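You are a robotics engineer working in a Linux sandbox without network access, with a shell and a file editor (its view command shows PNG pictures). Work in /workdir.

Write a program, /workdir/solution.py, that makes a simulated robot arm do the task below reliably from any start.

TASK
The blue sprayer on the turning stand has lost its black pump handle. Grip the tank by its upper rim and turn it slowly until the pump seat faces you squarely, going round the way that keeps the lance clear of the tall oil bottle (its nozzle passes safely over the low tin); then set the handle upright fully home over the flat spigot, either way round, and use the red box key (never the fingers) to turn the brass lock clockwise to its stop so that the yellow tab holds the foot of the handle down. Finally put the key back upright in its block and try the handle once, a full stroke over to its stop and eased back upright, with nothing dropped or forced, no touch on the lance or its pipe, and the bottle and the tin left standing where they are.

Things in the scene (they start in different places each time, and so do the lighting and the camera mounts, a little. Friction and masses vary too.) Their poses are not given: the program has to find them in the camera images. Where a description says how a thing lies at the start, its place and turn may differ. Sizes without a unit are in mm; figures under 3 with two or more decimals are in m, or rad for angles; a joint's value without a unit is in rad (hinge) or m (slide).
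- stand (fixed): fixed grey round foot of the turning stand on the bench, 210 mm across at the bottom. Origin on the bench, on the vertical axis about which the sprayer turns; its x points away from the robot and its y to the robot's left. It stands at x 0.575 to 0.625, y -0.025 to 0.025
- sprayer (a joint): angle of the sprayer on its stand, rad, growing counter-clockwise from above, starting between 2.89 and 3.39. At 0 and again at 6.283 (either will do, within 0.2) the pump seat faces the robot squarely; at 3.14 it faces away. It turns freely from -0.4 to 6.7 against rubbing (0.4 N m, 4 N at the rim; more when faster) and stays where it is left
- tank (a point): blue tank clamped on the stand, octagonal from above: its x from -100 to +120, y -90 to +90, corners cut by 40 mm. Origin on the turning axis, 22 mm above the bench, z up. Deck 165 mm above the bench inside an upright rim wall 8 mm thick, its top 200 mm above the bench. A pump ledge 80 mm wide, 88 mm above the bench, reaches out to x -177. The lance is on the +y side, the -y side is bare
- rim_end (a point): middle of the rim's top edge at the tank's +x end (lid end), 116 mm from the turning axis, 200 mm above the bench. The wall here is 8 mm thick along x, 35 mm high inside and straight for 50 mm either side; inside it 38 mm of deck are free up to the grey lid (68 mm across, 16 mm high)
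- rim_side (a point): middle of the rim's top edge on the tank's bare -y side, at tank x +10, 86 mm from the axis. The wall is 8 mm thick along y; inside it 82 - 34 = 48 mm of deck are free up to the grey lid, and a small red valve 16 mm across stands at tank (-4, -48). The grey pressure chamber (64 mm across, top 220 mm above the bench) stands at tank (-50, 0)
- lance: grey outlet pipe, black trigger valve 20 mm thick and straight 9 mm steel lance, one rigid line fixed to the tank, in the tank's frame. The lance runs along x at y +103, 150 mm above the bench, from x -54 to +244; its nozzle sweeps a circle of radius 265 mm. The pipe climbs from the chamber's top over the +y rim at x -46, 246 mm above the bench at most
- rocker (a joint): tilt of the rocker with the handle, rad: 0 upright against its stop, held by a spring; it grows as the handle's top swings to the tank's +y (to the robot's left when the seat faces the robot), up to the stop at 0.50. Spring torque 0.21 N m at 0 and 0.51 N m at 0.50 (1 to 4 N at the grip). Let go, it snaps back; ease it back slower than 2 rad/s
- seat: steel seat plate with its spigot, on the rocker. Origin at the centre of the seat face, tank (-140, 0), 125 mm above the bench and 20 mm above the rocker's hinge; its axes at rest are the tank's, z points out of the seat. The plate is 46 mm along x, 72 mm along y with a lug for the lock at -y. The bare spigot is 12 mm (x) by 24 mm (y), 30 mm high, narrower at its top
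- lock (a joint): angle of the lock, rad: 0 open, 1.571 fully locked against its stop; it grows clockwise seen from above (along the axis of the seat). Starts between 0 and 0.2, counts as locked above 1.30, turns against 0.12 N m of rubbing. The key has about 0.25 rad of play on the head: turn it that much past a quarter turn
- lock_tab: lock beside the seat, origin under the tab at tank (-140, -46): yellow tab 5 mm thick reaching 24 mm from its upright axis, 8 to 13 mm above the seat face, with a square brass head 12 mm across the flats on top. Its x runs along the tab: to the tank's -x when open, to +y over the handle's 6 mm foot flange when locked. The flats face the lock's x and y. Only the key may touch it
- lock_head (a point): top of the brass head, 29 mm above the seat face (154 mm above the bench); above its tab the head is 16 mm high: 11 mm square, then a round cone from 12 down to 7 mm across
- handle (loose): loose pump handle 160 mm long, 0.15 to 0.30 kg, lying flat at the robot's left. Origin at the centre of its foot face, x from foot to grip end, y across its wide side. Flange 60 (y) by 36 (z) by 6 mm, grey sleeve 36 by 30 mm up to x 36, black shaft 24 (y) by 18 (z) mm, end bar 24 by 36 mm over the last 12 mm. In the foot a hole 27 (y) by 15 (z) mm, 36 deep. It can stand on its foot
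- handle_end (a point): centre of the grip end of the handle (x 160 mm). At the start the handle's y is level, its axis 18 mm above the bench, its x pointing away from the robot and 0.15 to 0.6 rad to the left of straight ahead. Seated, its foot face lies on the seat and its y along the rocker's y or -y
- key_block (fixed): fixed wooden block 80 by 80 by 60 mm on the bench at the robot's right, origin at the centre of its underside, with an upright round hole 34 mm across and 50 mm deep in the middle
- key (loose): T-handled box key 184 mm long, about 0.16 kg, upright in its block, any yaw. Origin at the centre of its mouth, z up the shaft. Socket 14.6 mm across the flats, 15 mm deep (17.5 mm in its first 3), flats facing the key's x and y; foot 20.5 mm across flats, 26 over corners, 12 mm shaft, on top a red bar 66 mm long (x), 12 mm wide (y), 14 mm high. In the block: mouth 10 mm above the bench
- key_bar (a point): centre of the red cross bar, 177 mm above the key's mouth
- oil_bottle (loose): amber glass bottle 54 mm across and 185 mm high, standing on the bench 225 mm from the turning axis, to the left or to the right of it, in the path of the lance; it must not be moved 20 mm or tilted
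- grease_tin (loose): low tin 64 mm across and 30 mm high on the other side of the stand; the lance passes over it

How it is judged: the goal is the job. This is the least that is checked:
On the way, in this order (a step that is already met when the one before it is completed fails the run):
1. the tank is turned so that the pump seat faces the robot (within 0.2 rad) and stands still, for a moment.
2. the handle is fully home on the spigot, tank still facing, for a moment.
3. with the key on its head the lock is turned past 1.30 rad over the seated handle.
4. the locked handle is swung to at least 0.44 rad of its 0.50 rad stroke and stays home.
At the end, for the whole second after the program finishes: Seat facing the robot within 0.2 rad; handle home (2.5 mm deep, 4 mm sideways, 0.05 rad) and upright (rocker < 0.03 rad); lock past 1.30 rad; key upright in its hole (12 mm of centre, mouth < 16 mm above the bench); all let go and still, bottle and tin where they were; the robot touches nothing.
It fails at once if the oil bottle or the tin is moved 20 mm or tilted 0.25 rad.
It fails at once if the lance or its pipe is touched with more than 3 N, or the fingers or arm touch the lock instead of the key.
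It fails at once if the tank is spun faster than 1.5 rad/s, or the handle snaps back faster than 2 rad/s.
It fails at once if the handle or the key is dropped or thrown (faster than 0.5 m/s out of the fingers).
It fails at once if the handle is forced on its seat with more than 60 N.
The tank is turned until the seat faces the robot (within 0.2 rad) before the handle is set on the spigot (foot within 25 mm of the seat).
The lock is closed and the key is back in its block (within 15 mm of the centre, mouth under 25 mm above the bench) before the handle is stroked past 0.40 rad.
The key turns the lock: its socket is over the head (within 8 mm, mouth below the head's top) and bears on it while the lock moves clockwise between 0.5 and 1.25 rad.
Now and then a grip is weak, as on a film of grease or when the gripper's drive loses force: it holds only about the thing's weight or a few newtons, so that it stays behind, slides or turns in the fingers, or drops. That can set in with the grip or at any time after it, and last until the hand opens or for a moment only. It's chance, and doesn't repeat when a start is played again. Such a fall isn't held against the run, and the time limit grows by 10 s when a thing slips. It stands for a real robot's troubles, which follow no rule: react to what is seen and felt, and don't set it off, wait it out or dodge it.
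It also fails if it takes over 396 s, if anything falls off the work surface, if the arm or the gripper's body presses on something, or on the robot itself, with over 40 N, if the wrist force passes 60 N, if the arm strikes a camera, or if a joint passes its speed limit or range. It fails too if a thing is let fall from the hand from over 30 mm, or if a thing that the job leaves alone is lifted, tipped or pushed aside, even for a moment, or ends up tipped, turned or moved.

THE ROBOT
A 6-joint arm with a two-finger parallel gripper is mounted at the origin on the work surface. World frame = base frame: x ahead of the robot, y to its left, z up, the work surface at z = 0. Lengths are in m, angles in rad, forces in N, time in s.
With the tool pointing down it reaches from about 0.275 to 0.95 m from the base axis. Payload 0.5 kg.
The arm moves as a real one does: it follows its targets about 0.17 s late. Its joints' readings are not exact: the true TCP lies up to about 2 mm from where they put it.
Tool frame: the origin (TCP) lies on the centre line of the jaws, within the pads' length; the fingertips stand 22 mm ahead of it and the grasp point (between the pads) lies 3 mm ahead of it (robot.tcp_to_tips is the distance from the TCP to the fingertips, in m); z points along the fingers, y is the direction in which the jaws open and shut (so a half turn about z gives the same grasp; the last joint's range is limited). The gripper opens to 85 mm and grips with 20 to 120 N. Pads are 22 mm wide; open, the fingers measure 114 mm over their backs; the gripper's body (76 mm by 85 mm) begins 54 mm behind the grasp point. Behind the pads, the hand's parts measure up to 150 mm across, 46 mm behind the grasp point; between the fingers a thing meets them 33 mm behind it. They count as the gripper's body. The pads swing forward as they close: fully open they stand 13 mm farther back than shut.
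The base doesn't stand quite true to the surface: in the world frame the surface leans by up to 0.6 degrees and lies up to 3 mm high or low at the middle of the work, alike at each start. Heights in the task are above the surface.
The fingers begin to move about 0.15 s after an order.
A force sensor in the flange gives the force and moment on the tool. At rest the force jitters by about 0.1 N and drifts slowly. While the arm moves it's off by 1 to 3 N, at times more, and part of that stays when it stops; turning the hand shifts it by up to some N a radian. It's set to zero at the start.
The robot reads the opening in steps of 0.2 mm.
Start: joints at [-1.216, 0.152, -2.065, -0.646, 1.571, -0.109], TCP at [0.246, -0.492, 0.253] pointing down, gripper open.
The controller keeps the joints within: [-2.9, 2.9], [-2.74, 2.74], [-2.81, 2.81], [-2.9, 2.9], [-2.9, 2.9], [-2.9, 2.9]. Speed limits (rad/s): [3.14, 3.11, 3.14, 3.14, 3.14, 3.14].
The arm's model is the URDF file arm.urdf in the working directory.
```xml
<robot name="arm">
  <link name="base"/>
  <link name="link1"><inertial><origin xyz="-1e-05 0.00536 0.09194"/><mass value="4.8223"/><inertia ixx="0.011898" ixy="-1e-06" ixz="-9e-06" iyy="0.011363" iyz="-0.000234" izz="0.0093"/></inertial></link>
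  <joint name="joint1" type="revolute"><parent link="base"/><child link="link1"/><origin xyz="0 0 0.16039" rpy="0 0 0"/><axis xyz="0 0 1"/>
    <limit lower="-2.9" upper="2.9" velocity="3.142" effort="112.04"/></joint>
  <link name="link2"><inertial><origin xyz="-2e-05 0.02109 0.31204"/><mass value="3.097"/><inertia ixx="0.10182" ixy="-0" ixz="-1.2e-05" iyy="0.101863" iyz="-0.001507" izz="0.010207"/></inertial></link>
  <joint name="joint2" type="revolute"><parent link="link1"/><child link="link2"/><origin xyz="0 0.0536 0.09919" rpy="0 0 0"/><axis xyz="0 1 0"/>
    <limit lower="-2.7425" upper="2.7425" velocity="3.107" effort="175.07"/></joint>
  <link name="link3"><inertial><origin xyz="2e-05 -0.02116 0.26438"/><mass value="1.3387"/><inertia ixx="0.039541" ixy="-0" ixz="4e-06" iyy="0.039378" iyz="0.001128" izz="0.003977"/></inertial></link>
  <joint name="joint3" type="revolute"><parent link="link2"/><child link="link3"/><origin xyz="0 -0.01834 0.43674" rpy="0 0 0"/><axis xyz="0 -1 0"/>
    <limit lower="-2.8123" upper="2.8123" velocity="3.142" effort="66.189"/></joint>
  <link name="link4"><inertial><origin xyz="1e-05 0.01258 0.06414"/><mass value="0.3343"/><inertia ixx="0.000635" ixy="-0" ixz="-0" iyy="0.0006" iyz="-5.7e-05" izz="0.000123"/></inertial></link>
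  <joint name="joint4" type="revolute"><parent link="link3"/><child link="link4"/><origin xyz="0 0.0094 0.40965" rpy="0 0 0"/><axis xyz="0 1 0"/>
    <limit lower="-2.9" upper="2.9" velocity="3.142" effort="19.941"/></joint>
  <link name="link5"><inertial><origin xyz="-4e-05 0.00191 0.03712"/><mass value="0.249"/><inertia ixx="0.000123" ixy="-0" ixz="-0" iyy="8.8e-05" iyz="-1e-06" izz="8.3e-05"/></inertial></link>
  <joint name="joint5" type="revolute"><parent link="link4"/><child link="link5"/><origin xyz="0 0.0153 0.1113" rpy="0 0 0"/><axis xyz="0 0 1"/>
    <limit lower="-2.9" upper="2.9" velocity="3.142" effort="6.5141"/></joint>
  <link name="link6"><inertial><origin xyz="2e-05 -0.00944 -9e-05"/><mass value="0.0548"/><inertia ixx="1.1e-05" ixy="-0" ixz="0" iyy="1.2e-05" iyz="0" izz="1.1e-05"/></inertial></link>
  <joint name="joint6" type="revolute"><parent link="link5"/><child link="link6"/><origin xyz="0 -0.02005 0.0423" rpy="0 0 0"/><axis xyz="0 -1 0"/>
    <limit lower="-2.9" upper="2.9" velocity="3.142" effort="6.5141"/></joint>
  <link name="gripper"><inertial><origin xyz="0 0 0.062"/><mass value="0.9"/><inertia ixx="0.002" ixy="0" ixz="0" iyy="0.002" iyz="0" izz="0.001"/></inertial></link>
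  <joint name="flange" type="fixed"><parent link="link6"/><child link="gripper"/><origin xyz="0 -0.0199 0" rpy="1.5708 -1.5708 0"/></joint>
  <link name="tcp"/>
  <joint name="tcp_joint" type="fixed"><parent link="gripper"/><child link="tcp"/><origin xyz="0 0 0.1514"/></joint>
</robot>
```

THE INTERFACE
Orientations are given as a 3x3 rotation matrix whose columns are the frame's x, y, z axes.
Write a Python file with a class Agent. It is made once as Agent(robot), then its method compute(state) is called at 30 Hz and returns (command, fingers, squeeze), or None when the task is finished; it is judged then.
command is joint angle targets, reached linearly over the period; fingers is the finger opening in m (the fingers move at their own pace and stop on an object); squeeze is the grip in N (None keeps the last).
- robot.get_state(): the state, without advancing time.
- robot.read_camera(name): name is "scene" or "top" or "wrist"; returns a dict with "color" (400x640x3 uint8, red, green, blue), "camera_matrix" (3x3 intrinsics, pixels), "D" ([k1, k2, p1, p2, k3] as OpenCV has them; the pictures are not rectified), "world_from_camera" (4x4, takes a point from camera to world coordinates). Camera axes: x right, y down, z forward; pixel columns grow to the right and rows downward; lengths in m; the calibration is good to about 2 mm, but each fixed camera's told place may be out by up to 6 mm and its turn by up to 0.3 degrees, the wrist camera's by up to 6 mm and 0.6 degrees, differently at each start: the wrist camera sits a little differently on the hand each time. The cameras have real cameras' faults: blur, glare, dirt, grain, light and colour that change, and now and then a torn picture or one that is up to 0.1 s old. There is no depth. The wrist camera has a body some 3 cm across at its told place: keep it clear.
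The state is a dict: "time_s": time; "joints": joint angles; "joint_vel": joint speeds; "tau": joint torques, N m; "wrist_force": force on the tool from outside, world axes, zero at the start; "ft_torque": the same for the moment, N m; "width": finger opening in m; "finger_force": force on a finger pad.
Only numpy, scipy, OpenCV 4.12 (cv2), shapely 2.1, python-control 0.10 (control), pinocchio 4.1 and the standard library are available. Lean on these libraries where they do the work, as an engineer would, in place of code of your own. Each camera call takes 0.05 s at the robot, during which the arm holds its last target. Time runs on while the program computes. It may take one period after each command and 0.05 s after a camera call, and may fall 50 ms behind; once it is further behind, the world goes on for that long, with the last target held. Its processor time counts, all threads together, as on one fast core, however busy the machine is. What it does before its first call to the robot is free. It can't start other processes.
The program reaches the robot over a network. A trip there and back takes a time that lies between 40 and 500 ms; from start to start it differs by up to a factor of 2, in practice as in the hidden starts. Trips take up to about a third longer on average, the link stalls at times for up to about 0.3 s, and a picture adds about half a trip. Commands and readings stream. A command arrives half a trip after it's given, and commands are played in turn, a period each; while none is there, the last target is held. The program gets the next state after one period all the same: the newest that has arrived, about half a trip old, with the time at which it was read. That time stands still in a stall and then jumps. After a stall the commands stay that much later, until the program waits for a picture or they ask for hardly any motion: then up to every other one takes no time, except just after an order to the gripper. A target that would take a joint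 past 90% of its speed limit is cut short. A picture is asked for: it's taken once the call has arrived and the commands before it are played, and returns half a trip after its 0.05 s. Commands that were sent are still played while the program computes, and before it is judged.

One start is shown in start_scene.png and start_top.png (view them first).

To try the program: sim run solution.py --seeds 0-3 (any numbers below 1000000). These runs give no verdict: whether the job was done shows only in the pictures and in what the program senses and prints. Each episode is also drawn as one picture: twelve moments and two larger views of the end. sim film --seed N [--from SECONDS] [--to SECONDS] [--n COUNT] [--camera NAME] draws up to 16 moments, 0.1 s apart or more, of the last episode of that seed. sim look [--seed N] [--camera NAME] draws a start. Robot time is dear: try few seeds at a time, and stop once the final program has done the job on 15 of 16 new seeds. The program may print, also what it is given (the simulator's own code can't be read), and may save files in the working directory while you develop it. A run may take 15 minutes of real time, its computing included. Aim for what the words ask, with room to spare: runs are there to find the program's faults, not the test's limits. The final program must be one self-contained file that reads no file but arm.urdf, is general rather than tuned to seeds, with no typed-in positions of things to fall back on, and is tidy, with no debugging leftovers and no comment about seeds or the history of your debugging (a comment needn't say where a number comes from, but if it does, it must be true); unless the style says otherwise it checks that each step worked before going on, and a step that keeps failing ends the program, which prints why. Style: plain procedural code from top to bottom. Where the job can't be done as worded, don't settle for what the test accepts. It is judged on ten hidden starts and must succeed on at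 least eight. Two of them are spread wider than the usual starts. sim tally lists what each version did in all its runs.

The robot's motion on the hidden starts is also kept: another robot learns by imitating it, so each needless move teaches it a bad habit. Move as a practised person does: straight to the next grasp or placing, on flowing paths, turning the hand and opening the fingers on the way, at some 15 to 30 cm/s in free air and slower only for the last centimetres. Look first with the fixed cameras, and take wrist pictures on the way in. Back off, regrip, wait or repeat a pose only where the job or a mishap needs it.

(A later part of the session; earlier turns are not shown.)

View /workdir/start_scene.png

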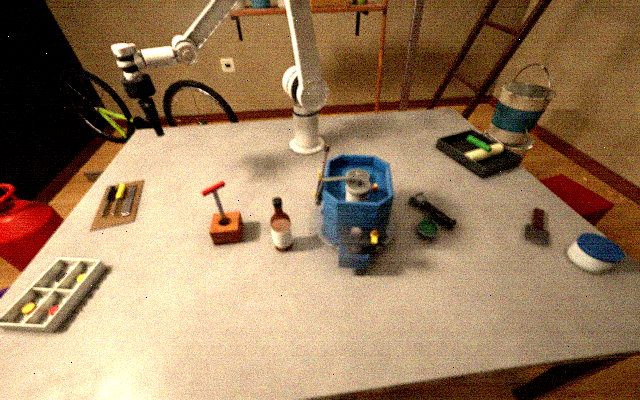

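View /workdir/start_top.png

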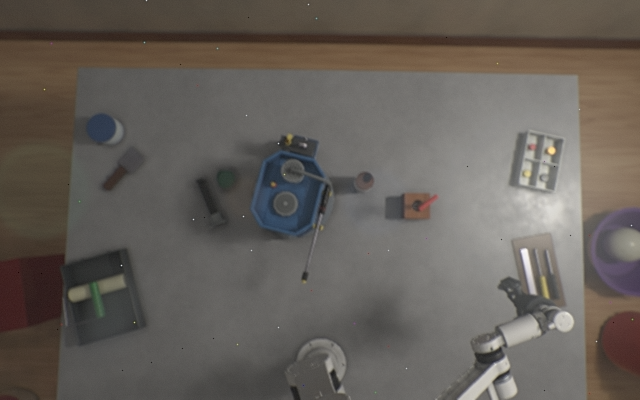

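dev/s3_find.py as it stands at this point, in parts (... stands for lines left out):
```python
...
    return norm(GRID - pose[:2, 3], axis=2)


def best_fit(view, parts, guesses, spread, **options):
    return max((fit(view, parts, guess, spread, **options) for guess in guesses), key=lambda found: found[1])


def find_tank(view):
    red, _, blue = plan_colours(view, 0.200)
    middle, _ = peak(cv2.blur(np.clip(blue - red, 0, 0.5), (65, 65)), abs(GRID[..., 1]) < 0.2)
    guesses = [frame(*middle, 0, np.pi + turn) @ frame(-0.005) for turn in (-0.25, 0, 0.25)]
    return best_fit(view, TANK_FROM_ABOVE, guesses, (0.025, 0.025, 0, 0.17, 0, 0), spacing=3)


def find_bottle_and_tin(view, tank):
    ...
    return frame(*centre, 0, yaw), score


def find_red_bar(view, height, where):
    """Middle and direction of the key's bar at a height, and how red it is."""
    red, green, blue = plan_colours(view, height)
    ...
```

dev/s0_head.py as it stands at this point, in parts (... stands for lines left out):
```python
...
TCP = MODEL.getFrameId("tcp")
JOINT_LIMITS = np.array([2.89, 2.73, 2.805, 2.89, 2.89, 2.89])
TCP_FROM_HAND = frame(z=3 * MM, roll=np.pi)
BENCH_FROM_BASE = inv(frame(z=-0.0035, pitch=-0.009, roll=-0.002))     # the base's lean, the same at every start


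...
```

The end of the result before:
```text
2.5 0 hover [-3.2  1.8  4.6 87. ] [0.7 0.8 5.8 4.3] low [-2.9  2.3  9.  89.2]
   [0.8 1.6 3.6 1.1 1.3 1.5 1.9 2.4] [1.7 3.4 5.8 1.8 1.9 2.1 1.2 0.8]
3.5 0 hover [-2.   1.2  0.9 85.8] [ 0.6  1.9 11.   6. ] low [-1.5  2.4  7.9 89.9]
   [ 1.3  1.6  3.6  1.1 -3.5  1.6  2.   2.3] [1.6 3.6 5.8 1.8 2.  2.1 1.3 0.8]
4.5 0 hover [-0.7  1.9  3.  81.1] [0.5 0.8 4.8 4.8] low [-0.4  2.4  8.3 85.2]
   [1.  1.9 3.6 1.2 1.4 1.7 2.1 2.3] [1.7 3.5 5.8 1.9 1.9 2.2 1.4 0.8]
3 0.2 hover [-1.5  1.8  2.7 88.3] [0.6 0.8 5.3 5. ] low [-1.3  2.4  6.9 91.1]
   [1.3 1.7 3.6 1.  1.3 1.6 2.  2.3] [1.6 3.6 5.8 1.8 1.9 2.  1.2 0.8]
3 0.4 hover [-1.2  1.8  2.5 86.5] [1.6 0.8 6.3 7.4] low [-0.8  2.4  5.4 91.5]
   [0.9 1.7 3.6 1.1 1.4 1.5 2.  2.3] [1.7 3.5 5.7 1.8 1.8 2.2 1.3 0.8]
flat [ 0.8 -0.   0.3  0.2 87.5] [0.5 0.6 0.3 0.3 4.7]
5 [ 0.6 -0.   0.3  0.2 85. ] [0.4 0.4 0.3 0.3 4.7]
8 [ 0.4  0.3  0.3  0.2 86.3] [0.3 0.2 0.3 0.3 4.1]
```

```bash
cd /workdir/dev; python - <<'E'
def sub(fn,*pairs):
    s=open(fn).read()
    for a,b in pairs:
        assert a in s,(fn,a)
        s=s.replace(a,b)
    open(fn,'w').write(s)
sub('s1_shapes.py',("rounded_box((148, 160), (-12, 12), (-18, 18), 2.5)","rounded_box((148, 160), (-11.8, 11.8), (-17.8, 17.8), 3.3)"),
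 ("(-36, 36), [125]), box((-158, -122), (-70, -36), [124])","(-36, 36), (117, 125)), box((-158, -122), (-70, -36), (117, 125))"))
s=open('s3_find.py').read()
i=s.index("def best_fit"); j=s.index("def find_tank"); s=s[:i]+s[j:]
s=s.replace('''def find_red_bar''','''def find_dark_spot(view, where):
    """Place of a standing handle: a small spot darker than the bench round it."""
    light = plan_colours(view, 0.120).mean(axis=0)
    centre, score = peak(patch_mean(light, 0.10, 0.10) - patch_mean(light, 0.024, 0.024), where)
    return frame(*centre), score


def find_red_bar''')
open('s3_find.py','w').write(s)
s=open('s2_vision.py').read()
s+='''def best_fit(view, parts, guesses, spread, **options):
    return max((fit(view, parts, guess, spread, **options) for guess in guesses), key=lambda found: found[1])


def good(found, least=0.5):
    """The pose of a fit, if enough of its outline lies on edges."""
    return found[0] if found[1] >= least else None


'''
open('s2_vision.py','w').write(s)
E
cat > s4_motion.py <<'E'
# ---------------------------------------------------------------- moving and sensing

FAST, NEAR, SLOW, CREEP = 0.26, 0.12, 0.04, 0.008       # m/s
TURN_RADIUS = 0.17      # a radian of hand rotation is timed like this much travel
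FRICTION_LAG = np.array([2.5, 3.4, 3.0, 2.0, 1.5, 1.3]) * 1e-3      # servo error that overcomes joint friction


def send(arm, pose=None, contact_directions=None):
    """One control period.

    In contact each servo keeps the friction torque of its last free move, so a joint that then
    reverses has to be dragged by what the hand holds. Given the joints' directions at the
    time of contact, the targets lead by enough for the servos to do that work themselves.
    """
    if pose is not None:
        joints = solve_joints(pose, arm.joints)
        if np.any(abs(joints) > JOINT_LIMITS):
            raise Failed("a move would take a joint to the end of its range")
        arm.directions = np.clip(arm.directions + (joints - arm.joints) / 5e-4, -1, 1)
        arm.joints, arm.pose = joints, pose
    lead = 0 if contact_directions is None else FRICTION_LAG * (arm.directions - contact_directions)
    yield arm.joints + lead, arm.fingers, arm.squeeze
    if arm.holding and arm.state["width"] < 0.005:
        raise Slipped


def follow(arm, poses, until=None):
    """Send the poses in turn. Returns True if until() cut that short."""
    for pose in poses:
        yield from send(arm, pose)
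        if until and until():
            return True
    return False


def pause(arm, seconds, until=None):
    return (yield from follow(arm, [None] * round(seconds / DT), until))


def profile(points, durations, blend):
    """Samples, one per period, along straight legs whose corners and ends are rounded off."""
    times = np.r_[0, np.cumsum(np.maximum(durations, 1e-6))]
    half = round(blend / DT / 2)
    ticks = np.arange(1 - half, times[-1] / DT + half + 1) * DT
    window = np.hanning(2 * half + 3)[1:-1]
    samples = np.array([np.interp(ticks, times, column) for column in np.transpose(points)]).T
    return convolve1d(samples, window / window.sum(), axis=0, mode="nearest")


def sweep(angles, durations, blend):
    return profile(np.transpose([angles]), durations, blend).ravel()


def glide(arm, *legs, blend=0.6, until=None):
    """Flow through (pose, speed) legs without stopping between them."""
    points = np.array([coords(arm.pose)] + [coords(pose) for pose, _ in legs])
    steps = np.diff(points, axis=0)
    lengths = np.maximum(norm(steps[:, :3], axis=1), TURN_RADIUS * norm(steps[:, 3:], axis=1))
    samples = profile(points, lengths / [speed for _, speed in legs], blend)
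    return (yield from follow(arm, (frame(*sample) for sample in samples), until))


def sensed_pose(arm):
    return hand_pose(arm.state["joints"])


def load(arm, count=3):
    """Force and moment on the tool, averaged over the latest readings."""
    return np.mean(arm.loads[-count:], axis=0)


def close_fingers(arm, squeeze, thickness):
    """Close, gently for the last millimetres, on a thing of that thickness; returns the opening."""
    arm.squeeze = squeeze
    for opening in thickness + np.linspace(0.006, -0.001, 14):
        arm.fingers = opening
        yield from send(arm)
    arm.fingers = 0.0
    yield from pause(arm, 0.3)
    yield from pause(arm, 1.5, until=lambda: arm.state["finger_force"] > 1 or arm.state["width"] < 0.002)
    return arm.state["width"]


def open_fingers(arm, opening, top):
    """Let go of a thing whose top the fingers must rise above before they move aside."""
    arm.fingers, arm.holding, arm.clear_height = opening, False, top + 0.042
    yield from pause(arm, 0.25)


def top_view(arm, correction):
    picture = arm.robot.read_camera("top")
    return make_view(picture, correction @ BENCH_FROM_BASE @ picture["world_from_camera"])


def wrist_view(arm):
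    picture = arm.robot.read_camera("wrist")
    hand = BENCH_FROM_BASE @ picture["world_from_camera"] @ inv(arm.told_mount)
    view = make_view(picture, hand @ arm.mount, [(finger_parts(arm.robot.get_state()["width"]), hand)])
    view.hand = hand
    return view


def look(arm, find, tries=3):
    """Let the arm settle and take wrist pictures until find(view) returns something."""
    yield from pause(arm, 0.3)
    for _ in range(tries):
        found = find(wrist_view(arm))
        if found is not None:
            return found
        yield from send(arm)
    return None


def measure(arm, find, what):
    found = yield from look(arm, find, tries=4)
    if found is None:
        raise Failed(f"the wrist camera does not show {what}")
    return found


def calibrate_wrist_camera(arm):
    """Find where the camera really sits on the hand from the fingertips in its picture."""
    best = 0.55
    for _ in range(4):
        picture = arm.robot.read_camera("wrist")
        state = arm.robot.get_state()
        told = inv(hand_pose(state["joints"])) @ BENCH_FROM_BASE @ picture["world_from_camera"]
        shift, quality = fit(make_view(picture, told), finger_parts(state["width"]), np.eye(4),
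                             (0.008, 0.008, 0.008, 0.01, 0.01, 0.01), about=told, spacing=3)
        if quality > best:
            best, arm.told_mount, arm.mount = quality, told, inv(shift) @ told
        if best > 0.88:
            break
    if arm.mount is None:
        raise Failed("the wrist camera does not show the fingertips")


E
cat > s5_job.py <<'E'
# ---------------------------------------------------------------- the scene and what is in the way

def make_rod(name, parts, pose, top, thickness, grasp_height):
    """top: where the hand takes it when it stands; grasp_height: the hand's height when it lies.
    guesses: where it may be when not held; grasp: the hand in its frame when held."""
    return SimpleNamespace(name=name, parts=parts, pose=pose, guesses=[pose], grasp=None,
                           top=top, thickness=thickness, grasp_height=grasp_height)


def survey(arm):
    """Find everything in the top camera's picture."""
    for _ in range(4):
        view = top_view(arm, np.eye(4))
        tank, tank_quality = find_tank(view)
        bottle, tin, contrast = find_bottle_and_tin(view, tank)
        block, block_quality = find_block(view, tank)
        bar, redness = find_red_bar(view, 0.187, distance_map(block) < 0.02)
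        left = (GRID[..., 1] > 0.1) & (GRID[..., 1] < 0.55) & (distance_map(tank) > 0.2)
        shaft, darkness = find_dark_bar(view, left, np.arange(-0.3, 1.25, 0.13))
        handle, handle_quality = fit(view, HANDLE, shaft @ HANDLE_RESTS[0], (0.02, 0.008, 0, 0.12, 0, 0), shaft, 2)
        if min(tank_quality, block_quality, handle_quality) > 0.45 and min(contrast, redness, darkness) > 0.08:
            return SimpleNamespace(
                tank=tank, bottle=bottle, tin=tin, block=block, lock=0.1, seated=False, top_error=np.eye(4),
                handle=make_rod("handle", HANDLE, handle, 0.148, 0.024, 0.026),
                key=make_rod("key", KEY, bar @ KEY_UNDER_BAR, 0.172, 0.012, 0.021))
    raise Failed("the top camera does not show the tank, bottle, tin, handle and key")


def correct_survey(scene, tank):
    """Shift what the top camera found by its error at the tank, now seen from close by."""
    shift = scene.top_error = frame(*(tank[:2, 3] - scene.tank[:2, 3]))
    scene.bottle, scene.tin, scene.block = shift @ scene.bottle, shift @ scene.tin, shift @ scene.block
    for rod in (scene.handle, scene.key):
        rod.guesses = [shift @ rod.pose]


def obstacles(scene):
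    """Footprints and heights of the things that the arm must keep clear of."""
    def thing(pose, corners, margin, height):
        spots = apply(pose, [(x * MM, y * MM, 0) for x, y in corners])[:, :2]
        return shapely.MultiPoint(spots).convex_hull.buffer(margin * MM), height * MM

    return [thing(scene.bottle, [(0, 0)], 27, 185), thing(scene.tin, [(0, 0)], 32, 30),
            thing(scene.block, product((-40, 40), repeat=2), 0, 60),
            thing(scene.tank, [(0, 0)], 105, 22), thing(scene.tank, octagon(0), 0, 220),
            thing(scene.tank, product((-177, -100), (-70, 40)), 0, 155),                # ledge and lock
            thing(scene.tank, [(-140, 0)], 22, 285 if scene.seated else 155),           # handle or spigot
            thing(scene.tank, [(-54, 103), (244, 103)], 15, 170),                       # lance
            thing(scene.tank, [(-50, 0), (-46, 103)], 15, 250)]                         # pipe


def clearance(things, points):
    """The least gap between the points and the obstacles."""
    spots = shapely.points(points[:, :2])
    return min(np.maximum(shapely.distance(footprint, spots), points[:, 2] - height).min()
               for footprint, height in things)


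def can_reach(things, pose):
    """Whether the hand can be at pose with the joints in range and nothing in its way."""
    joints = np.array([bearing(pose), 0.3, -1.9, -0.6, np.pi / 2, 0])
    start = frame(z=0.25, yaw=joints[0]) @ frame(0.6)
    try:
        for share in (0, 0.3, 0.6, 0.8, 0.9, 1):
            joints = solve_joints(between(start, pose, share), joints)
    except Failed:
        return False
    wrist = apply(BENCH_FROM_BASE, [DATA.oMi[joint].translation for joint in (4, 5, 6)])
    return (np.all(abs(joints) < JOINT_LIMITS - 0.02) and wrist[:, 2].min() > 0.08
            and clearance(things, wrist) > 0.055 and clearance(things, apply(pose, HAND_CLOUD)) > 0.009)


def travel(arm, scene, goal):
    """Take the empty hand to goal: up clear of what it let go, then over whatever is in between."""
    start = raised(arm.pose, max(arm.clear_height - arm.pose[2, 3], 0))
    route = [between(start, goal, share) for share in (0, 0.12, 0.4, 0.7, 0.9, 1)]
    things = obstacles(scene)
    for before, via, after in zip(route, route[1:], route[2:]):
        stretch = shapely.LineString([before[:2, 3], after[:2, 3]])
        via[2, 3] = max([via[2, 3]] + [height + 0.05 for footprint, height in things
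                                       if footprint.distance(stretch) < 0.06])
    yield from glide(arm, (start, 1.4 * NEAR), *[(pose, FAST) for pose in route[1:]])
    arm.clear_height = 0.0


# ---------------------------------------------------------------- turning the tank

def swing_rim(arm, tank, grip, angle, zero):
    """Take the gripped rim round the axis, giving way to radial and vertical force."""
    give, directions = np.zeros(3), arm.directions
    for turn in sweep([0, angle], [abs(angle) / 0.6], 1.2):
        turned = tank @ frame(yaw=turn)
        force = turned[:3, :3].T @ (load(arm) - zero)[:3]
        if norm(force) > 52 or arm.state["width"] > 0.012:
            break
        give += 0.025 * MM * DT * force.clip(-25, 25) * [1, 0, 1]
        yield from send(arm, turned @ frame(*give) @ grip, directions)
    return turned


def see_gripped_rim(view, turned, way):
    """The tank's pose after a swing; after a weak grip it lags behind the hand."""
    spread = (0.003, 0.003, 0.002, 0.07, 0, 0)
    found = fit(view, RIM + LID, turned, spread)
    if found[1] < 0.65:
        found = best_fit(view, RIM + LID, [turned @ frame(yaw=-way * lag) for lag in np.arange(0, 0.5, 0.1)], spread)
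    return good(found)


def turn_tank(arm, scene):
    """Turn the seat to the robot by the rim's lid end, taking the lance over the tin."""
    way = 1 if scene.bottle[1, 3] > scene.tank[1, 3] else -1
    grip = frame(0.116, 0, 0.196, way * np.pi / 2)
    hover = frame(-0.010, 0, 0.058) @ grip
    arm.fingers = 0.030
    via = raised(between(arm.pose, scene.tank @ hover, 0.5), 0.03)
    for attempt in range(5):
        yield from glide(arm, (via, FAST), (scene.tank @ hover, FAST))
        tank = yield from measure(arm, lambda view: good(fit(
            view, RIM + LID, scene.tank, (0.018, 0.018, 0.003, 0.04, 0, 0), scene.tank @ frame(0.1))), "the tank's rim")
        if attempt == 0:
            correct_survey(scene, tank)
        scene.tank = tank
        yield from glide(arm, (tank @ raised(grip, 0.035), NEAR), (tank @ grip, 0.7 * NEAR), blend=0.4)
        zero = load(arm, 10)
        width = yield from close_fingers(arm, 20, 0.008)
        if 0.005 < width < 0.011:
            angle = wrap(-heading(tank) - 2 * way) + 2 * way
            turned = yield from swing_rim(arm, tank, grip, angle + 0.015 * np.sign(angle), zero)
            scene.tank = yield from measure(arm, lambda view: see_gripped_rim(view, turned, way), "the tank's rim")
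        yield from open_fingers(arm, 0.030, 0.200)
        if abs(heading(scene.tank)) < 0.06:
            return
        via = raised(arm.pose, 0.058)
    raise Failed("the tank does not turn with the hand")


# ---------------------------------------------------------------- finding a rod

OPENING = 0.042


def standing(pose):
    return pose[2, 0] > 0.7


def top_grasp(rod):
    return rod.pose @ frame(rod.top) @ inv(UPRIGHT)


def adopt(rod, pose):
    """Of a standing rod's two equal poses, take the one that needs less turning of the wrist."""
    rod.pose = pose
    if standing(pose) and abs(wrap(heading(top_grasp(rod)) + 0.2)) > np.pi / 2:
        rod.pose = pose @ frame(roll=np.pi)


def viewpoint(things, rod):
    if standing(rod.pose):
        return top_grasp(rod) @ frame(0.005, 0, 0.075)
    yaw = heading(rod.pose) if abs(heading(rod.pose)) < 1.8 else wrap(heading(rod.pose) + np.pi)
    low = frame(*apply(rod.pose, (0.09, 0, 0))[:2], 0.22, yaw)
    return low if can_reach(things, low) else raised(low, 0.12)


def see_rod(view, rod):
    """The best fit of a rod at rest, starting from each of its guesses."""
    fits = []
    for guess in rod.guesses:
        if standing(guess):
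            top, foot = guess @ frame(rod.top) @ inv(UPRIGHT), guess @ inv(UPRIGHT)
            fits.append(fit(view, rod.parts, guess, (0.014, 0.014, 0.004, 0.3, 0.01, 0.01), top))
            if fits[-1][1] < 0.6:
                fits.append(fit(view, rod.parts, guess, (0.006, 0.006, 0.008, 0.4, 0.16, 0.16), foot))
        else:
            middle = frame(*apply(guess, (0.08, 0, 0)), heading(guess))
            fits.append(fit(view, rod.parts, guess, (0.018, 0.014, 0.003, 0.15, 0, 0), middle))
    pose = good(max(fits, key=lambda found: found[1]), 0.58)
    if pose is None:
        return None
    adopt(rod, pose)
    view.cover.append((rod.parts, pose))
    return view


def search_bench(arm, scene, rod):
    """After a drop: move out of the top camera's way and guess where the rod has come to rest."""
    side = 1 if rod is scene.key else -1
    yield from travel(arm, scene, frame(0.28, 0.36 * side, 0.30))
    yield from pause(arm, 0.3)
    view = top_view(arm, scene.top_error)
    where = (side * (GRID[..., 1] - scene.tank[1, 3]) < 0.15) & (norm(GRID, axis=2) > 0.22) & (abs(GRID[..., 1]) < 0.56)
    for footprint, _ in obstacles(scene):
        where &= ~shapely.contains_xy(footprint.buffer(0.01), GRID[..., 0], GRID[..., 1])
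    if rod is scene.key:
        bar, in_block = find_red_bar(view, 0.187, distance_map(scene.block) < 0.025)
        lying, on_bench = find_red_bar(view, 0.010, where)
        ways = [lying @ frame(yaw=turn) @ KEY_BESIDE_BAR for turn in (np.pi / 2, -np.pi / 2)]
        fits = [fit(view, KEY, guess, (0.008, 0.008, 0, 0.2, 0, 0), lying, 2) for guess in ways]
        rod.guesses = [bar @ KEY_UNDER_BAR] if in_block > on_bench else [max(fits, key=lambda found: found[1])[0]]
    else:
        shaft, darkness = find_dark_bar(view, where, np.arange(20) * np.pi / 20)
        spot, _ = find_dark_spot(view, where)
        ways = [shaft @ frame(yaw=turn) @ rest for turn in (0, np.pi) for rest in HANDLE_RESTS]
        rod.guesses = ([fit(view, HANDLE, guess, (0.02, 0.008, 0, 0.12, 0, 0), shaft, 2)[0] for guess in ways]
                       if darkness > 0.17 else [spot @ frame(yaw=yaw) @ UPRIGHT for yaw in np.arange(6) * np.pi / 6])


def locate(arm, scene, rod):
    """Go to the rod and see exactly where it is; returns the picture."""
    arm.fingers = OPENING
    for _ in range(3):
        if not rod.guesses:
            yield from search_bench(arm, scene, rod)
        adopt(rod, rod.guesses[0])
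        yield from travel(arm, scene, viewpoint(obstacles(scene), rod))
        view = yield from look(arm, lambda view: see_rod(view, rod))
        if view is not None:
            return view
        rod.guesses = []
    raise Failed(f"the {rod.name} cannot be found on the bench")


# ---------------------------------------------------------------- planning a grasp

# Distance from the foot and lean of the hand, best first. A quarter turn about the jaws then
# stands the rod up, with the hand leaning the other way by the rest of the right angle.
TILTED_GRASPS = [(0.110, 0.87), (0.125, 0.87), (0.125, 0.96), (0.138, 0.96), (0.105, 0.78), (0.085, 0.70), (0.065, 0.72)]


def lying_grasp(rod, along, tilt, turn=0.0):
    """The hand on a lying rod's shaft, leaning towards its top end."""
    return frame(*apply(rod.pose, (along, 0, 0))[:2], rod.grasp_height, heading(rod.pose) + turn, tilt)


def can_pick(things, rod, hand):
    above, start = raised(hand, 0.05), viewpoint(things, rod)
    return all(can_reach(things, pose) for pose in (hand, between(above, start, 0.3), between(above, start, 0.6)))


def can_place(things, goal, grasp):
    return all(can_reach(things, raised(goal, height) @ grasp) for height in (0, 0.045))


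def free_spots(things, near):
    """The nearest places on the bench with room round them, facing away from the robot."""
    spots = [frame(yaw=angle) @ frame(radius)
             for radius in np.arange(0.42, 0.60, 0.03) for angle in np.arange(-0.9, 0.91, 0.07)]
    spots.sort(key=lambda spot: norm(spot[:2, 3] - near[:2, 3]))
    roomy = (spot for spot in spots if abs(spot[1, 3]) < 0.42
             and clearance(things, apply(spot, [(0, 0, 0), (0.08, 0, 0), (0.16, 0, 0)])) > 0.055)
    return list(islice(roomy, 12))


def fits_seat(scene, grasp):
    return abs(grasp[1, 1]) > 0.9 and can_place(obstacles(scene), seat_goal(scene), grasp)


def standing_place(scene, rod, grasp):
    """Where the rod can be stood up in this grasp: the key in its block, the handle on the bench."""
    things = obstacles(scene)
    if rod is scene.key:
        spots = [frame(*scene.block[:3, 3], bearing(scene.block) + turn) @ BLOCK_FLOOR for turn in (0, -0.5, 0.5)]
    else:
        spots = free_spots(things, rod.pose)
    roll = np.arctan2(grasp[2, 1], grasp[1, 1])
    goals = (spot @ UPRIGHT @ frame(roll=-roll) for spot in spots)
    return next((goal for goal in goals if can_place(things, goal, grasp)), None)


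def lying_place(things, rod, grasp):
    """Where the rod can be laid in this grasp so that a tilted grasp becomes possible."""
    for spot, swing in product(free_spots(things, rod.pose), (0, 0.9, -0.9)):
        laid = SimpleNamespace(**vars(rod))
        laid.pose = spot @ frame(0, 0, rod.pose[2, 3], swing, *coords(rod.pose)[4:])
        if (can_place(things, laid.pose, grasp) and can_pick(things, laid, lying_grasp(laid, *TILTED_GRASPS[2]))
                and clearance(things, apply(laid.pose, [(x, 0, 0) for x in (0.06, 0.12, 0.18)])) > 0.055):
            return laid.pose
    return None


def plan_pick(scene, rod):
    """Choose (hand, stopover). The stopover is None if this grasp can do the rod's job;
    otherwise it is the pose in which the rod is put down to be taken again."""
    if standing(rod.pose):
        return top_grasp(rod), None
    things = obstacles(scene)
    tilted = [lying_grasp(rod, along, tilt) for along, tilt in TILTED_GRASPS]
    for hand in tilted:
        if rod is scene.handle and fits_seat(scene, inv(rod.pose) @ hand) and can_pick(things, rod, hand):
            return hand, None
    for hand in (hand for hand in tilted if can_pick(things, rod, hand)):
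        place = standing_place(scene, rod, inv(rod.pose) @ hand)
        if place is not None:
            return hand, place
    upright = [lying_grasp(rod, along, 0, turn) for along in (0.080, 0.110, 0.060, 0.135) for turn in (0, np.pi)]
    for hand in (hand for hand in upright if can_pick(things, rod, hand)):
        place = lying_place(things, rod, inv(rod.pose) @ hand)
        if place is not None:
            return hand, place
    raise Failed(f"the {rod.name} lies where the hand cannot take it")


# ---------------------------------------------------------------- picking and placing a rod

def pick(arm, rod, hand):
    rod.grasp, rod.guesses = inv(rod.pose) @ hand, [rod.pose]
    yield from glide(arm, (raised(hand, 0.05), FAST), (hand, 0.8 * NEAR), blend=0.5)
    yield from close_fingers(arm, 30 if standing(rod.pose) else 70, rod.thickness)
    arm.holding = True


def let_go(arm, rod):
    top = apply(arm.pose @ inv(rod.grasp), (rod.top + 0.012, 0, 0))[2]
    yield from open_fingers(arm, OPENING, top)


def after_slip(arm, rod):
    """A rod lost close to where it last rested is looked for there first."""
    print(f"The {rod.name} slipped out of the fingers.")
    if norm((sensed_pose(arm) @ inv(rod.grasp) - rod.guesses[0])[:2, 3]) > 0.09:
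        rod.guesses = []
    yield from let_go(arm, rod)


def see_grasp(view, rod):
    """Measure how the rod sits in the fingers; it can slide and turn between the pads."""
    rod.pose = view.hand @ inv(rod.grasp)
    found = fit(view, rod.parts, rod.pose, (0.006, 0.001, 0.006, 0.01, 0.03, 0.01), view.hand)
    if found[1] < 0.68:
        guesses = [view.hand @ frame(pitch=turn) @ inv(rod.grasp) @ frame(slide)
                   for turn in np.arange(-0.6, 1.3, 0.2) for slide in (-0.04, -0.02, 0, 0.02)]
        pose, _ = best_fit(view, rod.parts, guesses, (0.012, 0, 0.012, 0, 0.12, 0), about=view.hand, spacing=10)
        slipped = fit(view, rod.parts, pose, (0.003, 0.001, 0.003, 0.01, 0.03, 0.01), view.hand)
        if slipped[1] > max(found[1] + 0.12, 0.68):
            found = slipped
    if found[1] > 0.55:
        rod.pose, rod.grasp = found[0], inv(found[0]) @ view.hand
    view.cover.append((rod.parts, rod.pose))
    return view


def lower(arm, rod, goal, catches, press):
    """Lower the rod to goal and press beyond it, feeling the way through the heights (from, to)
    at which it may catch. Returns how far above goal it ends up."""
    zero = load(arm, 6)
    rod.guesses = [goal]
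    left = (arm.pose @ inv(rod.grasp))[2, 3] - goal[2, 3]
    stages = [(catches[0] + 0.012, NEAR), (catches[0] + 0.002, SLOW), (catches[1] - 0.004, CREEP), (0.003, 3 * CREEP)]
    legs = [(raised(goal, height) @ rod.grasp, speed) for height, speed in stages if 0 < height < left]
    caught = yield from glide(arm, *legs, (raised(goal, -press) @ rod.grasp, CREEP), blend=0.3,
                              until=lambda: (load(arm, 2) - zero)[2] > 11)
    if caught:
        overrun = sensed_pose(arm)[2, 3] - arm.pose[2, 3]
        yield from glide(arm, (raised(arm.pose, max(overrun - 0.001, 0)), NEAR), blend=0.1)
    yield from pause(arm, 0.6 if caught else 0.1)
    see_grasp(wrist_view(arm), rod)
    yield from send(arm)
    return (sensed_pose(arm) @ inv(rod.grasp))[2, 3] - goal[2, 3]


def insert(arm, rod, goal, catches, press):
    """Lower the rod home; if it catches, lift it and try a little to one side."""
    for x, y in ((0, 0), (1, 0), (-1, 0), (0, 1), (0, -1), (1, 1), (1, -1), (-1, 1), (-1, -1), (2, 0), (-2, 0)):
        aim = frame(2.2 * MM * x, 2.2 * MM * y) @ goal
        left = yield from lower(arm, rod, aim, catches, press)
        if 0.0025 < left < catches[1] + 0.002:
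            left = yield from lower(arm, rod, aim, (left, left - 0.002), press)
        if left < 0.004:
            return
        yield from glide(arm, (raised(arm.pose, max(catches[0] + 0.014 - left, 0.005)), SLOW), blend=0.3)
        yield from look(arm, lambda view: see_grasp(view, rod))
        yield from pause(arm, 0.2)
    raise Failed(f"the {rod.name} does not go home")


def stop_over(arm, scene, rod, goal):
    """Put the rod down to take it again in a better grasp."""
    if rod is scene.key and standing(goal):
        yield from glide(arm, (raised(arm.pose, 0.06), NEAR), (raised(between(arm.pose, goal @ rod.grasp, 0.4), 0.17), FAST))
        yield from stow_key(arm, scene, goal)
        return
    above = raised(goal, 0.02) @ rod.grasp
    lift = 0.07 if standing(goal) else 0.03
    yield from glide(arm, (raised(arm.pose, lift), NEAR), (raised(above, lift - 0.02), FAST), (above, NEAR))
    if standing(goal):
        yield from look(arm, lambda view: see_grasp(view, rod))
    yield from pause(arm, 0.2)
    yield from lower(arm, rod, goal, (0.002, 0), 0.002)
    yield from let_go(arm, rod)


# ---------------------------------------------------------------- the handle

def seat_goal(scene):
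    return scene.tank @ SEAT @ UPRIGHT


def see_tank(view, scene):
    """Refine the tank's pose: by its rim first, then by the seat itself."""
    seat = SEAT_PLATE + moved(LOCK_PARTS, LOCK @ frame(yaw=-scene.lock))
    tank = good(fit(view, RIM + seat, scene.tank, (0.005, 0.005, 0.003, 0.06, 0, 0)), 0.45)
    if tank is None:
        return None
    if abs(heading(tank)) > 0.18:
        raise Failed("the tank has turned away")
    refined = good(fit(view, RIM[2:] + seat, tank, (0.003, 0.003, 0, 0, 0, 0), spacing=3), 0.4)
    scene.tank = tank if refined is None else refined
    return scene.tank


def seat_handle(arm, scene):
    """Carry the handle in from the left, in front of the tank, and lower it over the spigot."""
    handle = scene.handle
    hover = frame(0, 0.07, 0.048) @ seat_goal(scene) @ handle.grasp
    start = raised(arm.pose, 0.05)
    via = between(start, hover, 0.55)
    via[:2, 3] = min(start[0, 3], hover[0, 3] + 0.02), 0.75 * start[1, 3] + 0.25 * hover[1, 3]
    via[2, 3] += 0.02
    yield from glide(arm, (start, NEAR), (via, FAST), (hover, FAST))
    yield from measure(arm, lambda view: see_tank(see_grasp(view, handle), scene), "the seat")
    if not fits_seat(scene, handle.grasp) and not can_reach_loosely(scene):
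        pass
    yield from insert(arm, handle, seat_goal(scene), (0.030, 0.021), 0.002)
    yield from let_go(arm, handle)


def fit_handle(arm, scene):
    handle = scene.handle
    for _ in range(7):
        try:
            yield from locate(arm, scene, handle)
            if standing(handle.pose) and norm((handle.pose - seat_goal(scene))[:3, 3]) < 0.005:
                break
            hand, stopover = plan_pick(scene, handle)
            yield from pick(arm, handle, hand)
            if stopover is None:
                yield from seat_handle(arm, scene)
                break
            yield from stop_over(arm, scene, handle, stopover)
        except Slipped:
            yield from after_slip(arm, handle)
    else:
        raise Failed("the handle keeps slipping")
    scene.seated = True


# ---------------------------------------------------------------- the lock

LOCKED = 1.45


def tab_angle(view, tank):
    """The lock's angle, from the direction in which the picture is yellowest."""
    angles = np.arange(-0.4, 2.0, 0.05)
    tab = list(product((-0.013, -0.017, -0.021), (-0.003, 0, 0.003), [-0.016]))
    pixels = project(view, np.array([apply(tank @ LOCK @ frame(yaw=-angle), tab) for angle in angles]))
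    colours = np.log(cv2.remap(view.colour, pixels.astype(np.float32), None, cv2.INTER_LINEAR) + 8)
    yellowness = (colours[..., :2].min(axis=2) - colours[..., 2]).mean(axis=1)
    return angles[yellowness >= 0.7 * yellowness.max() + 0.3 * yellowness.min()].mean()


def see_lock(view, scene):
    """Measure the key in the fingers, the tank and the lock; returns the top of the lock's head."""
    see_grasp(view, scene.key).cover.append((HANDLE, seat_goal(scene)))
    scene.lock = tab_angle(view, scene.tank)
    if see_tank(view, scene) is None:
        return None
    guess = scene.tank @ LOCK @ frame(yaw=-tab_angle(view, scene.tank))
    head = good(fit(view, LOCK_PARTS, guess, (0.0015, 0.0015, 0, 0.1, 0, 0), spacing=2), 0.4)
    if head is not None:
        scene.lock = -heading(inv(scene.tank) @ head)
    return head


def twist_key(arm, key, home, angle):
    """Turn the key clockwise about its socket, then back until it stands free of the head's flats."""
    hand, zero, turned = inv(home) @ arm.pose, load(arm, 1), 0.0

    def at(turn):
        return home @ frame(yaw=-turn) @ hand

    def pried_open():
        return arm.state["width"] > key.thickness + 0.004

    for _ in range(3):
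        ease = max(angle - 0.3, turned)
        turns = sweep([turned, ease, angle], [(ease - turned) / 1.0, (angle - ease) / 0.45], 0.4)
        yield from follow(arm, map(at, turns), until=lambda: pried_open() or (load(arm) - zero)[5] > 0.5)
        if not pried_open():
            break
        turned = max(heading(at(0)) - heading(sensed_pose(arm)) - 0.25, 0)
        yield from glide(arm, (at(turned), FAST), blend=0.3)
        yield from open_fingers(arm, key.thickness + 0.006, 0)
        yield from close_fingers(arm, 30, key.thickness)
        arm.holding = True
    return at(heading(at(0)) - heading(arm.pose) - 0.3)


def turn_lock(arm, scene):
    """With the key in the hand: set it on the head, turn the lock to its stop and lift it off."""
    key = scene.key
    beside = frame(-0.005, -0.035, 0.015) @ scene.tank @ LOCK @ UPRIGHT @ key.grasp
    approach = frame(-0.015, -0.07) @ beside
    yield from glide(arm, (raised(arm.pose, 0.08 if arm.pose[2, 3] < 0.25 else 0.03), 1.3 * NEAR),
                     (approach, FAST), (beside, FAST))
    for attempt in range(4):
        head = yield from measure(arm, lambda view: see_lock(view, scene), "the lock")
        if scene.lock > LOCKED:
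            return
        if attempt < 3:
            home = raised(head, -0.015)
            yield from insert(arm, key, home @ UPRIGHT, (0.015, 0.007), 0.002)
            slack = yield from twist_key(arm, key, home, 2.0 - scene.lock)
            key.guesses = [slack @ inv(key.grasp)]
            yield from glide(arm, (slack, 1.5 * NEAR), (raised(slack, 0.025), 1.5 * SLOW),
                             (raised(approach, 0.01) @ frame(yaw=-0.3), FAST), blend=0.4)
    raise Failed("the lock does not turn to its stop")


def stow_key(arm, scene, goal):
    key = scene.key
    key.guesses = [goal]
    yield from glide(arm, (raised(goal, 0.10) @ key.grasp, FAST), (raised(goal, 0.07) @ key.grasp, NEAR))
    see_grasp(wrist_view(arm), key)
    yield from pause(arm, 0.2)
    yield from insert(arm, key, goal, (0.050, 0.049), 0.001)
    yield from let_go(arm, key)


def lock_handle(arm, scene):
    key = scene.key
    for _ in range(7):
        try:
            view = yield from locate(arm, scene, key)
            in_block = standing(key.pose) and norm((key.pose - scene.block)[:3, 3]) < 0.02
            if in_block and scene.lock > LOCKED:
                return
            block = good(fit(view, BLOCK, scene.block, (0.014, 0.014, 0.003, 0.08, 0, 0))) if in_block else None
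            if block is not None:
                scene.block = block
            hand, stopover = plan_pick(scene, key)
            yield from pick(arm, key, hand)
            if stopover is None:
                yield from turn_lock(arm, scene)
                yield from stow_key(arm, scene, frame(*scene.block[:3, 3], heading(arm.pose)) @ BLOCK_FLOOR @ UPRIGHT)
                return
            yield from stop_over(arm, scene, key, stopover)
        except Slipped:
            yield from after_slip(arm, key)
    raise Failed("the key keeps slipping")


# ---------------------------------------------------------------- the trial stroke

def see_seated_handle(view, scene):
    """The handle's pose, if it stands home and upright on its seat."""
    view.cover.append((HANDLE, seat_goal(scene)))
    if see_tank(view, scene) is None:
        return None
    view.cover.pop()
    seat = scene.tank @ SEAT
    pose = good(fit(view, HANDLE, seat @ UPRIGHT, (0.003, 0.003, 0.006, 0.1, 0.02, 0.03), seat))
    if pose is None:
        return None
    error = coords(inv(seat) @ pose @ inv(UPRIGHT))
    return pose if error[2] < 0.005 and norm(error[4:]) < 0.06 else None


def swing_handle(arm, hinge):
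    """Swing the gripped handle over until its stop is felt and ease it back; returns whether it was felt."""
    hand = inv(hinge) @ arm.pose
    moments = []

    def at(angle):
        return hinge @ frame(roll=-angle) @ hand

    def stop_felt():
        sensed, wrench = inv(hinge) @ sensed_pose(arm), load(arm, 4)
        if -coords(sensed)[5] > 0.40:
            moments.append(wrench[3] + np.cross(apply(sensed, (0, 0, SENSOR_HEIGHT)), wrench[:3])[0])
        return len(moments) > 8 and moments[-1] > np.median(moments[:8]) + 0.9

    # The handle's play on the spigot adds to the rocker's 0.50 rad.
    angles = sweep([0, 0.49, 0.555, 0.555, 0.60, 0.60], [0.49 / 0.4, 0.8, 0.7, 1.0, 0.7], 0.4)
    felt = yield from follow(arm, map(at, angles), until=stop_felt)
    reached = -coords(inv(hinge) @ arm.pose)[5]
    yield from follow(arm, map(at, sweep([reached, 0], [reached / 0.4], 0.6)))
    return felt


def try_stroke(arm, scene):
    handle = scene.handle
    handle.pose = seat_goal(scene)
    yield from travel(arm, scene, frame(0, -0.025, 0.062) @ top_grasp(handle))
    felt = False
    for attempt in range(4):
        handle.pose = yield from measure(arm, lambda view: see_seated_handle(view, scene), "the handle upright on its seat")
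        if felt:
            return
        if attempt < 3:
            hand = frame(*top_grasp(handle)[:3, 3], heading(scene.tank))
            yield from glide(arm, (raised(hand, 0.04), NEAR), (hand, 0.8 * NEAR), blend=0.4)
            width = yield from close_fingers(arm, 20, handle.thickness)
            if abs(width - handle.thickness) < 0.004:
                felt = yield from swing_handle(arm, scene.tank @ HINGE)
            yield from open_fingers(arm, OPENING, 0.285)
            yield from glide(arm, (raised(hand, 0.06), NEAR))
    raise Failed("the handle does not reach its stop")


# ---------------------------------------------------------------- the job

def job(arm):
    try:
        calibrate_wrist_camera(arm)
        scene = survey(arm)
        yield from turn_tank(arm, scene)
        yield from fit_handle(arm, scene)
        yield from lock_handle(arm, scene)
        yield from try_stroke(arm, scene)
        print("Done: the handle is fitted, locked and tried.")
    except Failed as failure:
        print(f"Stopped: {failure}.")


E
python - <<'E'
def sub(fn,*pairs):
    s=open(fn).read()
    for a,b in pairs:
        assert a in s,(fn,a)
        s=s.replace(a,b)
    open(fn,'w').write(s)
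sub('s1_shapes.py',("\n# What the half-open","""# Their poses at rest, from the middle of the handle's shaft and of the key's bar.
HANDLE_RESTS = [frame(-0.098, 0, 0.018), frame(-0.098, 0, 0.030, pitch=0.117, roll=np.pi / 2)]
KEY_UNDER_BAR = frame(z=-0.177) @ UPRIGHT
KEY_BESIDE_BAR = frame(-0.177, pitch=0.024, roll=np.pi / 2)

# What the half-open"""))
sub('s0_head.py',("BENCH_FROM_BASE =","SENSOR_HEIGHT = 0.1544       # the force sensor above the grasp point\nBENCH_FROM_BASE ="))
sub('s5_job.py',('''    if not fits_seat(scene, handle.grasp) and not can_reach_loosely(scene):
        pass
    yield from insert(arm, handle, seat_goal(scene), (0.030, 0.021), 0.002)
    yield from let_go(arm, handle)
''','''    if norm(coords(inv(planned) @ handle.grasp)[[0, 4]] / (0.012, 0.08)) > 1 and not fits_seat(scene, handle.grasp):
        print("The handle has shifted in the fingers.")
        place = standing_place(scene, handle, handle.grasp)
        if place is None:
            raise Failed("the handle cannot be put down as it sits in the fingers")
        yield from stop_over(arm, scene, handle, place)
        return False
    yield from insert(arm, handle, seat_goal(scene), (0.030, 0.021), 0.002)
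    yield from let_go(arm, handle)
    return True
'''),('''lower it over the spigot."""
    handle = scene.handle
''','''lower it over the spigot.
    Returns False if it had to be put down on the bench instead."""
    handle, planned = scene.handle, scene.handle.grasp
'''),('''            if stopover is None:
                yield from seat_handle(arm, scene)
                break
            yield from stop_over(arm, scene, handle, stopover)
''','''            if stopover is not None:
                yield from stop_over(arm, scene, handle, stopover)
            elif (yield from seat_handle(arm, scene)):
                break
'''))
E
cat > s6_agent.py <<'E'
class Agent:
    def __init__(self, robot):
        joints = np.array(robot.get_state()["joints"], float)
        self.arm = SimpleNamespace(robot=robot, state=None, loads=[], joints=joints, pose=hand_pose(joints),
                                   directions=np.zeros(6), fingers=0.085, squeeze=30, holding=False,
                                   clear_height=0.0, mount=None, told_mount=None)
        self.commands = job(self.arm)

    def compute(self, state):
        self.arm.state = state
        self.arm.loads.append(np.r_[state["wrist_force"], state["ft_torque"]])
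        return next(self.commands, None)
E
cat >> shim.py <<'E'
def P(*a):
    print('%5.1f' % _now[0], *[np.array2string(np.asarray(x), precision=2 if np.abs(x).max() < 4 else 1, suppress_small=True) if isinstance(x,(float,np.ndarray)) else x for x in a])
_sg, _lo, _pp, _sl, _sh, _sr, _sb, _sv, _gr = see_grasp, lower, plan_pick, see_lock, swing_handle, see_rod, search_bench, survey, see_gripped_rim
_q = [0]; _fit2 = fit
def fit(*a, **k):
    r = _fit2(*a, **k); _q[0] = round(r[1], 2); return r
def see_grasp(view, rod):
    g = rod.grasp; r = _sg(view, rod); d = coords(g @ inv(rod.grasp))
    if _q[0] < .72 or norm(d[:3]) > .005: P('grasp', rod.name, d * 1e3, _q[0])
    return r
def lower(arm, rod, goal, *a):
    z = load(arm, 6); r = yield from _lo(arm, rod, goal, *a)
    P('lower', rod.name, r * 1e3, (load(arm, 1) - z)[:3]); return r
def plan_pick(scene, rod):
    h, s = _pp(scene, rod); P('plan', rod.name, 'q', _q[0], rod.pose[:3, 3], coords(inv(rod.pose) @ h)[[0, 4]], None if s is None else s[:3, 3]); return h, s
def see_lock(view, scene):
    r = _sl(view, scene); P('lock', scene.lock, _q[0], 'tank', heading(scene.tank)); return r
def swing_handle(arm, hinge):
    r = yield from _sh(arm, hinge); P('stroke', r); return r
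def search_bench(arm, scene, rod):
    yield from _sb(arm, scene, rod); P('search', len(rod.guesses), rod.guesses[0][:3, 3], rod.guesses[0][:3, 0])
def see_gripped_rim(view, t, w):
    r = _gr(view, t, w); P('turned', None if r is None else coords(r)[[0, 1, 3]], _q[0]); return r
E
sh build.sh; cd ..; sim run dev/run.py --seeds 4,9,10,11,12,13,14,15
```

```text
seed 4: ran (72.85 s, 1.77 s of it while the program computed)
  peaks (forces smoothed over 0.04 s; joint_speed as a share of its limit): {'wrist_N': 35.99, 'joint_speed': 0.53}
  printed:
    LOG /workdir/data/r_1799218445_2708.pkl
     14.5 turned [ 0.62 -0.07  0.01] 0.91
     18.8 plan handle q 0.83 [0.37 0.33 0.02] [0.11 0.87] None
     30.8 lower handle 2.71 [-6.4  2.6 14.8]
     32.2 lower handle 3.7 [-10.4  -0.3  18.5]
     35.4 plan key q 0.95 [ 0.5  -0.45  0.01] [0.17 1.57] None
     41.0 lock 0.07 0.73 tank 0.01
     45.8 lower key 1.76 [-0.3 -0.8  5. ]
     50.8 grasp key [-8.7 -0.4  2.5 -1.4 20.  -1.3] 0.71
     50.8 lock 1.61 0.84 tank 0.
     53.3 grasp key [-2.7  0.1  5.   1.1 24.9  1.3] 0.87
     58.7 lower key -0.76 [0.2 0.1 4.7]
     69.0 stroke True
    Done: the handle is fitted, locked and tried.
seed 9: ran (77.16 s, 1.85 s of it while the program computed)
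  peaks (forces smoothed over 0.04 s; joint_speed as a share of its limit): {'wrist_N': 26.99, 'joint_speed': 0.55}
  printed:
    LOG /workdir/data/r_1799218445_2705.pkl
     14.1 turned [0.55 0.01 0.01] 0.67
     18.0 plan handle q 0.86 [0.33 0.32 0.02] [0.12 0.96] None
     27.9 lower handle 27.6 [ 2.5 -0.1 12.7]
     33.3 lower handle 21.1 [ 2.48 -0.97 -0.51]
     36.2 lower handle 1.87 [-6.9  1.1 14.6]
     39.0 plan key q 0.92 [ 0.44 -0.29  0.01] [0.17 1.57] None
     44.1 lock 0.1 0.77 tank 0.01
     48.8 lower key 6.2 [-0.26 -0.31 -0.32]
     51.2 lower key 1. [-2.5  0.4  9.9]
     56.3 lock 1.62 0.81 tank 0.01
     63.0 grasp key [-0.9  1.5  4.9 -7.3 25.8 -0.2] 0.86
     63.6 lower key 1.37 [-3.1  3.2 16.6]
     73.4 stroke True
    Done: the handle is fitted, locked and tried.
seed 10: ran (71.41 s, 1.66 s of it while the program computed)
  peaks (forces smoothed over 0.04 s; joint_speed as a share of its limit): {'wrist_N': 21.26, 'joint_speed': 0.61}
  printed:
    LOG /workdir/data/r_1799218445_2707.pkl
     14.8 turned [0.6  0.02 0.02] 0.96
     18.5 plan handle q 0.86 [0.45 0.31 0.02] [0.07 0.72] None
     29.7 grasp handle [ 0.  -0.1  0.1 -0.   4.3  3.9] 0.7
     30.4 lower handle 0.88 [-3.   0.1 13.5]
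     33.8 plan key q 0.91 [ 0.52 -0.32  0.01] [0.17 1.57] None
     39.1 grasp key [-10.2   0.7  -4.3  -6.1 -20.2  -0.7] 0.87
     39.1 lock 0.06 0.77 tank 0.02
     44.1 lower key 0.49 [-1.6 -0.1 13.2]
     49.3 lock 1.6 0.82 tank 0.01
     57.0 lower key -1.13 [-1.35  1.33  3.91]
     67.5 stroke True
    Done: the handle is fitted, locked and tried.
seed 11: ran (69.49 s, 1.67 s of it while the program computed)
  peaks (forces smoothed over 0.04 s; joint_speed as a share of its limit): {'wrist_N': 17.08, 'joint_speed': 0.55}
  printed:
    LOG /workdir/data/r_1799218445_2711.pkl
     14.5 turned [0.57 0.04 0.  ] 0.93
     18.5 plan handle q 0.87 [0.29 0.36 0.02] [0.11 0.87] None
     30.7 lower handle 1.67 [0.33 0.57 1.31]
     33.8 plan key q 0.89 [ 0.39 -0.28  0.01] [0.17 1.57] None
     38.7 lock -0.02 0.77 tank 0.
     43.2 lower key 0.29 [-2.6 -0.4  9.6]
     48.3 lock 1.61 0.86 tank 0.
     55.7 lower key 0.37 [-1.2  1.7  8.3]
     65.8 stroke True
    Done: the handle is fitted, locked and tried.
seed 12: ran (68.95 s, 1.88 s of it while the program computed)
  peaks (forces smoothed over 0.04 s; joint_speed as a share of its limit): {'wrist_N': 22.57, 'joint_speed': 0.54}
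  printed:
    LOG /workdir/data/r_1799218555_5999.pkl
     13.6 turned [ 0.55 -0.06  0.  ] 0.73
     17.8 plan handle q 0.81 [0.34 0.39 0.02] [0.11 0.87] None
     29.6 lower handle 0.12 [-2.2  1.7 10.7]
     32.8 plan key q 0.96 [ 0.5  -0.4   0.01] [0.17 1.57] None
     38.0 lock 0.02 0.73 tank 0.
     42.6 lower key -1.22 [-1.4  0.7  6.5]
     47.7 lock 1.6 0.81 tank -0.
     55.2 lower key -0.47 [-0.33  0.72  3.57]
     65.2 stroke True
    Done: the handle is fitted, locked and tried.
seed 13: ran (74.1 s, 1.53 s of it while the program computed)
  peaks (forces smoothed over 0.04 s; joint_speed as a share of its limit): {'wrist_N': 22.81, 'joint_speed': 0.56}
  printed:
    LOG /workdir/data/r_1799218566_6210.pkl
     15.1 turned [0.52 0.13 0.02] 0.94
     18.9 plan handle q 0.86 [0.31 0.39 0.02] [0.12 0.96] None
     31.0 lower handle 0.55 [-5.8 -2.  12.1]
     34.5 plan key q 0.93 [ 0.48 -0.32  0.01] [0.17 1.57] None
     40.6 lock -0.06 0.75 tank 0.02
     45.4 lower key -0.34 [-1.6 -0.3  7.2]
     50.6 lock 1.63 0.79 tank 0.02
     59.0 lower key 0.12 [-2.   0.8  7.8]
     70.1 stroke True
    Done: the handle is fitted, locked and tried.
seed 14: ran (82.67 s, 1.77 s of it while the program computed)
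  peaks (forces smoothed over 0.04 s; joint_speed as a share of its limit): {'wrist_N': 25.89, 'joint_speed': 0.54}
  printed:
    LOG /workdir/data/r_1799218568_6276.pkl
     14.2 turned [ 0.58 -0.02  0.01] 0.74
     18.3 plan handle q 0.86 [0.35 0.42 0.02] [0.11 0.87] None
     28.9 lower handle 27.1 [ 2.9 -0.4 11.7]
     34.1 lower handle 23.6 [-0.24 -0.26  1.34]
     40.3 lower handle 1.03 [-2.1  0.8 13.3]
     43.5 plan key q 0.91 [ 0.58 -0.34  0.01] [0.17 1.57] None
     49.0 lock 0.08 0.74 tank 0.01
     54.3 lower key 5.1 [-0.29  0.07 -1.06]
     56.0 lower key 0.02 [-2.7  0.7  8. ]
     61.0 lock 1.62 0.77 tank 0.
     68.7 lower key -0.25 [-1.1  0.8  7.3]
     78.8 stroke True
    Done: the handle is fitted, locked and tried.
seed 15: ran (70.95 s, 1.76 s of it while the program computed)
  peaks (forces smoothed over 0.04 s; joint_speed as a share of its limit): {'wrist_N': 24.82, 'joint_speed': 0.54}
  printed:
    LOG /workdir/data/r_1799218571_6373.pkl
     14.4 turned [ 0.6  -0.06  0.02] 0.96
     18.2 plan handle q 0.87 [0.44 0.31 0.02] [0.11 0.87] None
     29.6 lower handle 0.1 [-2.4 -0.3 10. ]
     32.9 plan key q 0.9 [ 0.43 -0.45  0.01] [0.17 1.57] None
     38.2 lock 0.06 0.77 tank 0.02
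     43.0 lower key 5.6 [-0.51  0.35 -0.08]
     44.6 lower key 0.57 [-1.8  1.2  7.5]
     49.7 lock 1.59 0.83 tank 0.01
     57.1 lower key -0.29 [-1.2  1.2  7.5]
     67.3 stroke True
    Done: the handle is fitted, locked and tried.
seed 4 drawn, picture: /workdir/pics/film_47_4.png
seed 9 drawn, picture: /workdir/pics/film_47_9.png
seed 10 drawn, picture: /workdir/pics/film_47_10.png
seed 11 drawn, picture: /workdir/pics/film_47_11.png
seed 12 drawn, picture: /workdir/pics/film_47_12.png
seed 13 drawn, picture: /workdir/pics/film_47_13.png
seed 14 drawn, picture: /workdir/pics/film_47_14.png
seed 15 drawn, picture: /workdir/pics/film_47_15.png
8 run
```

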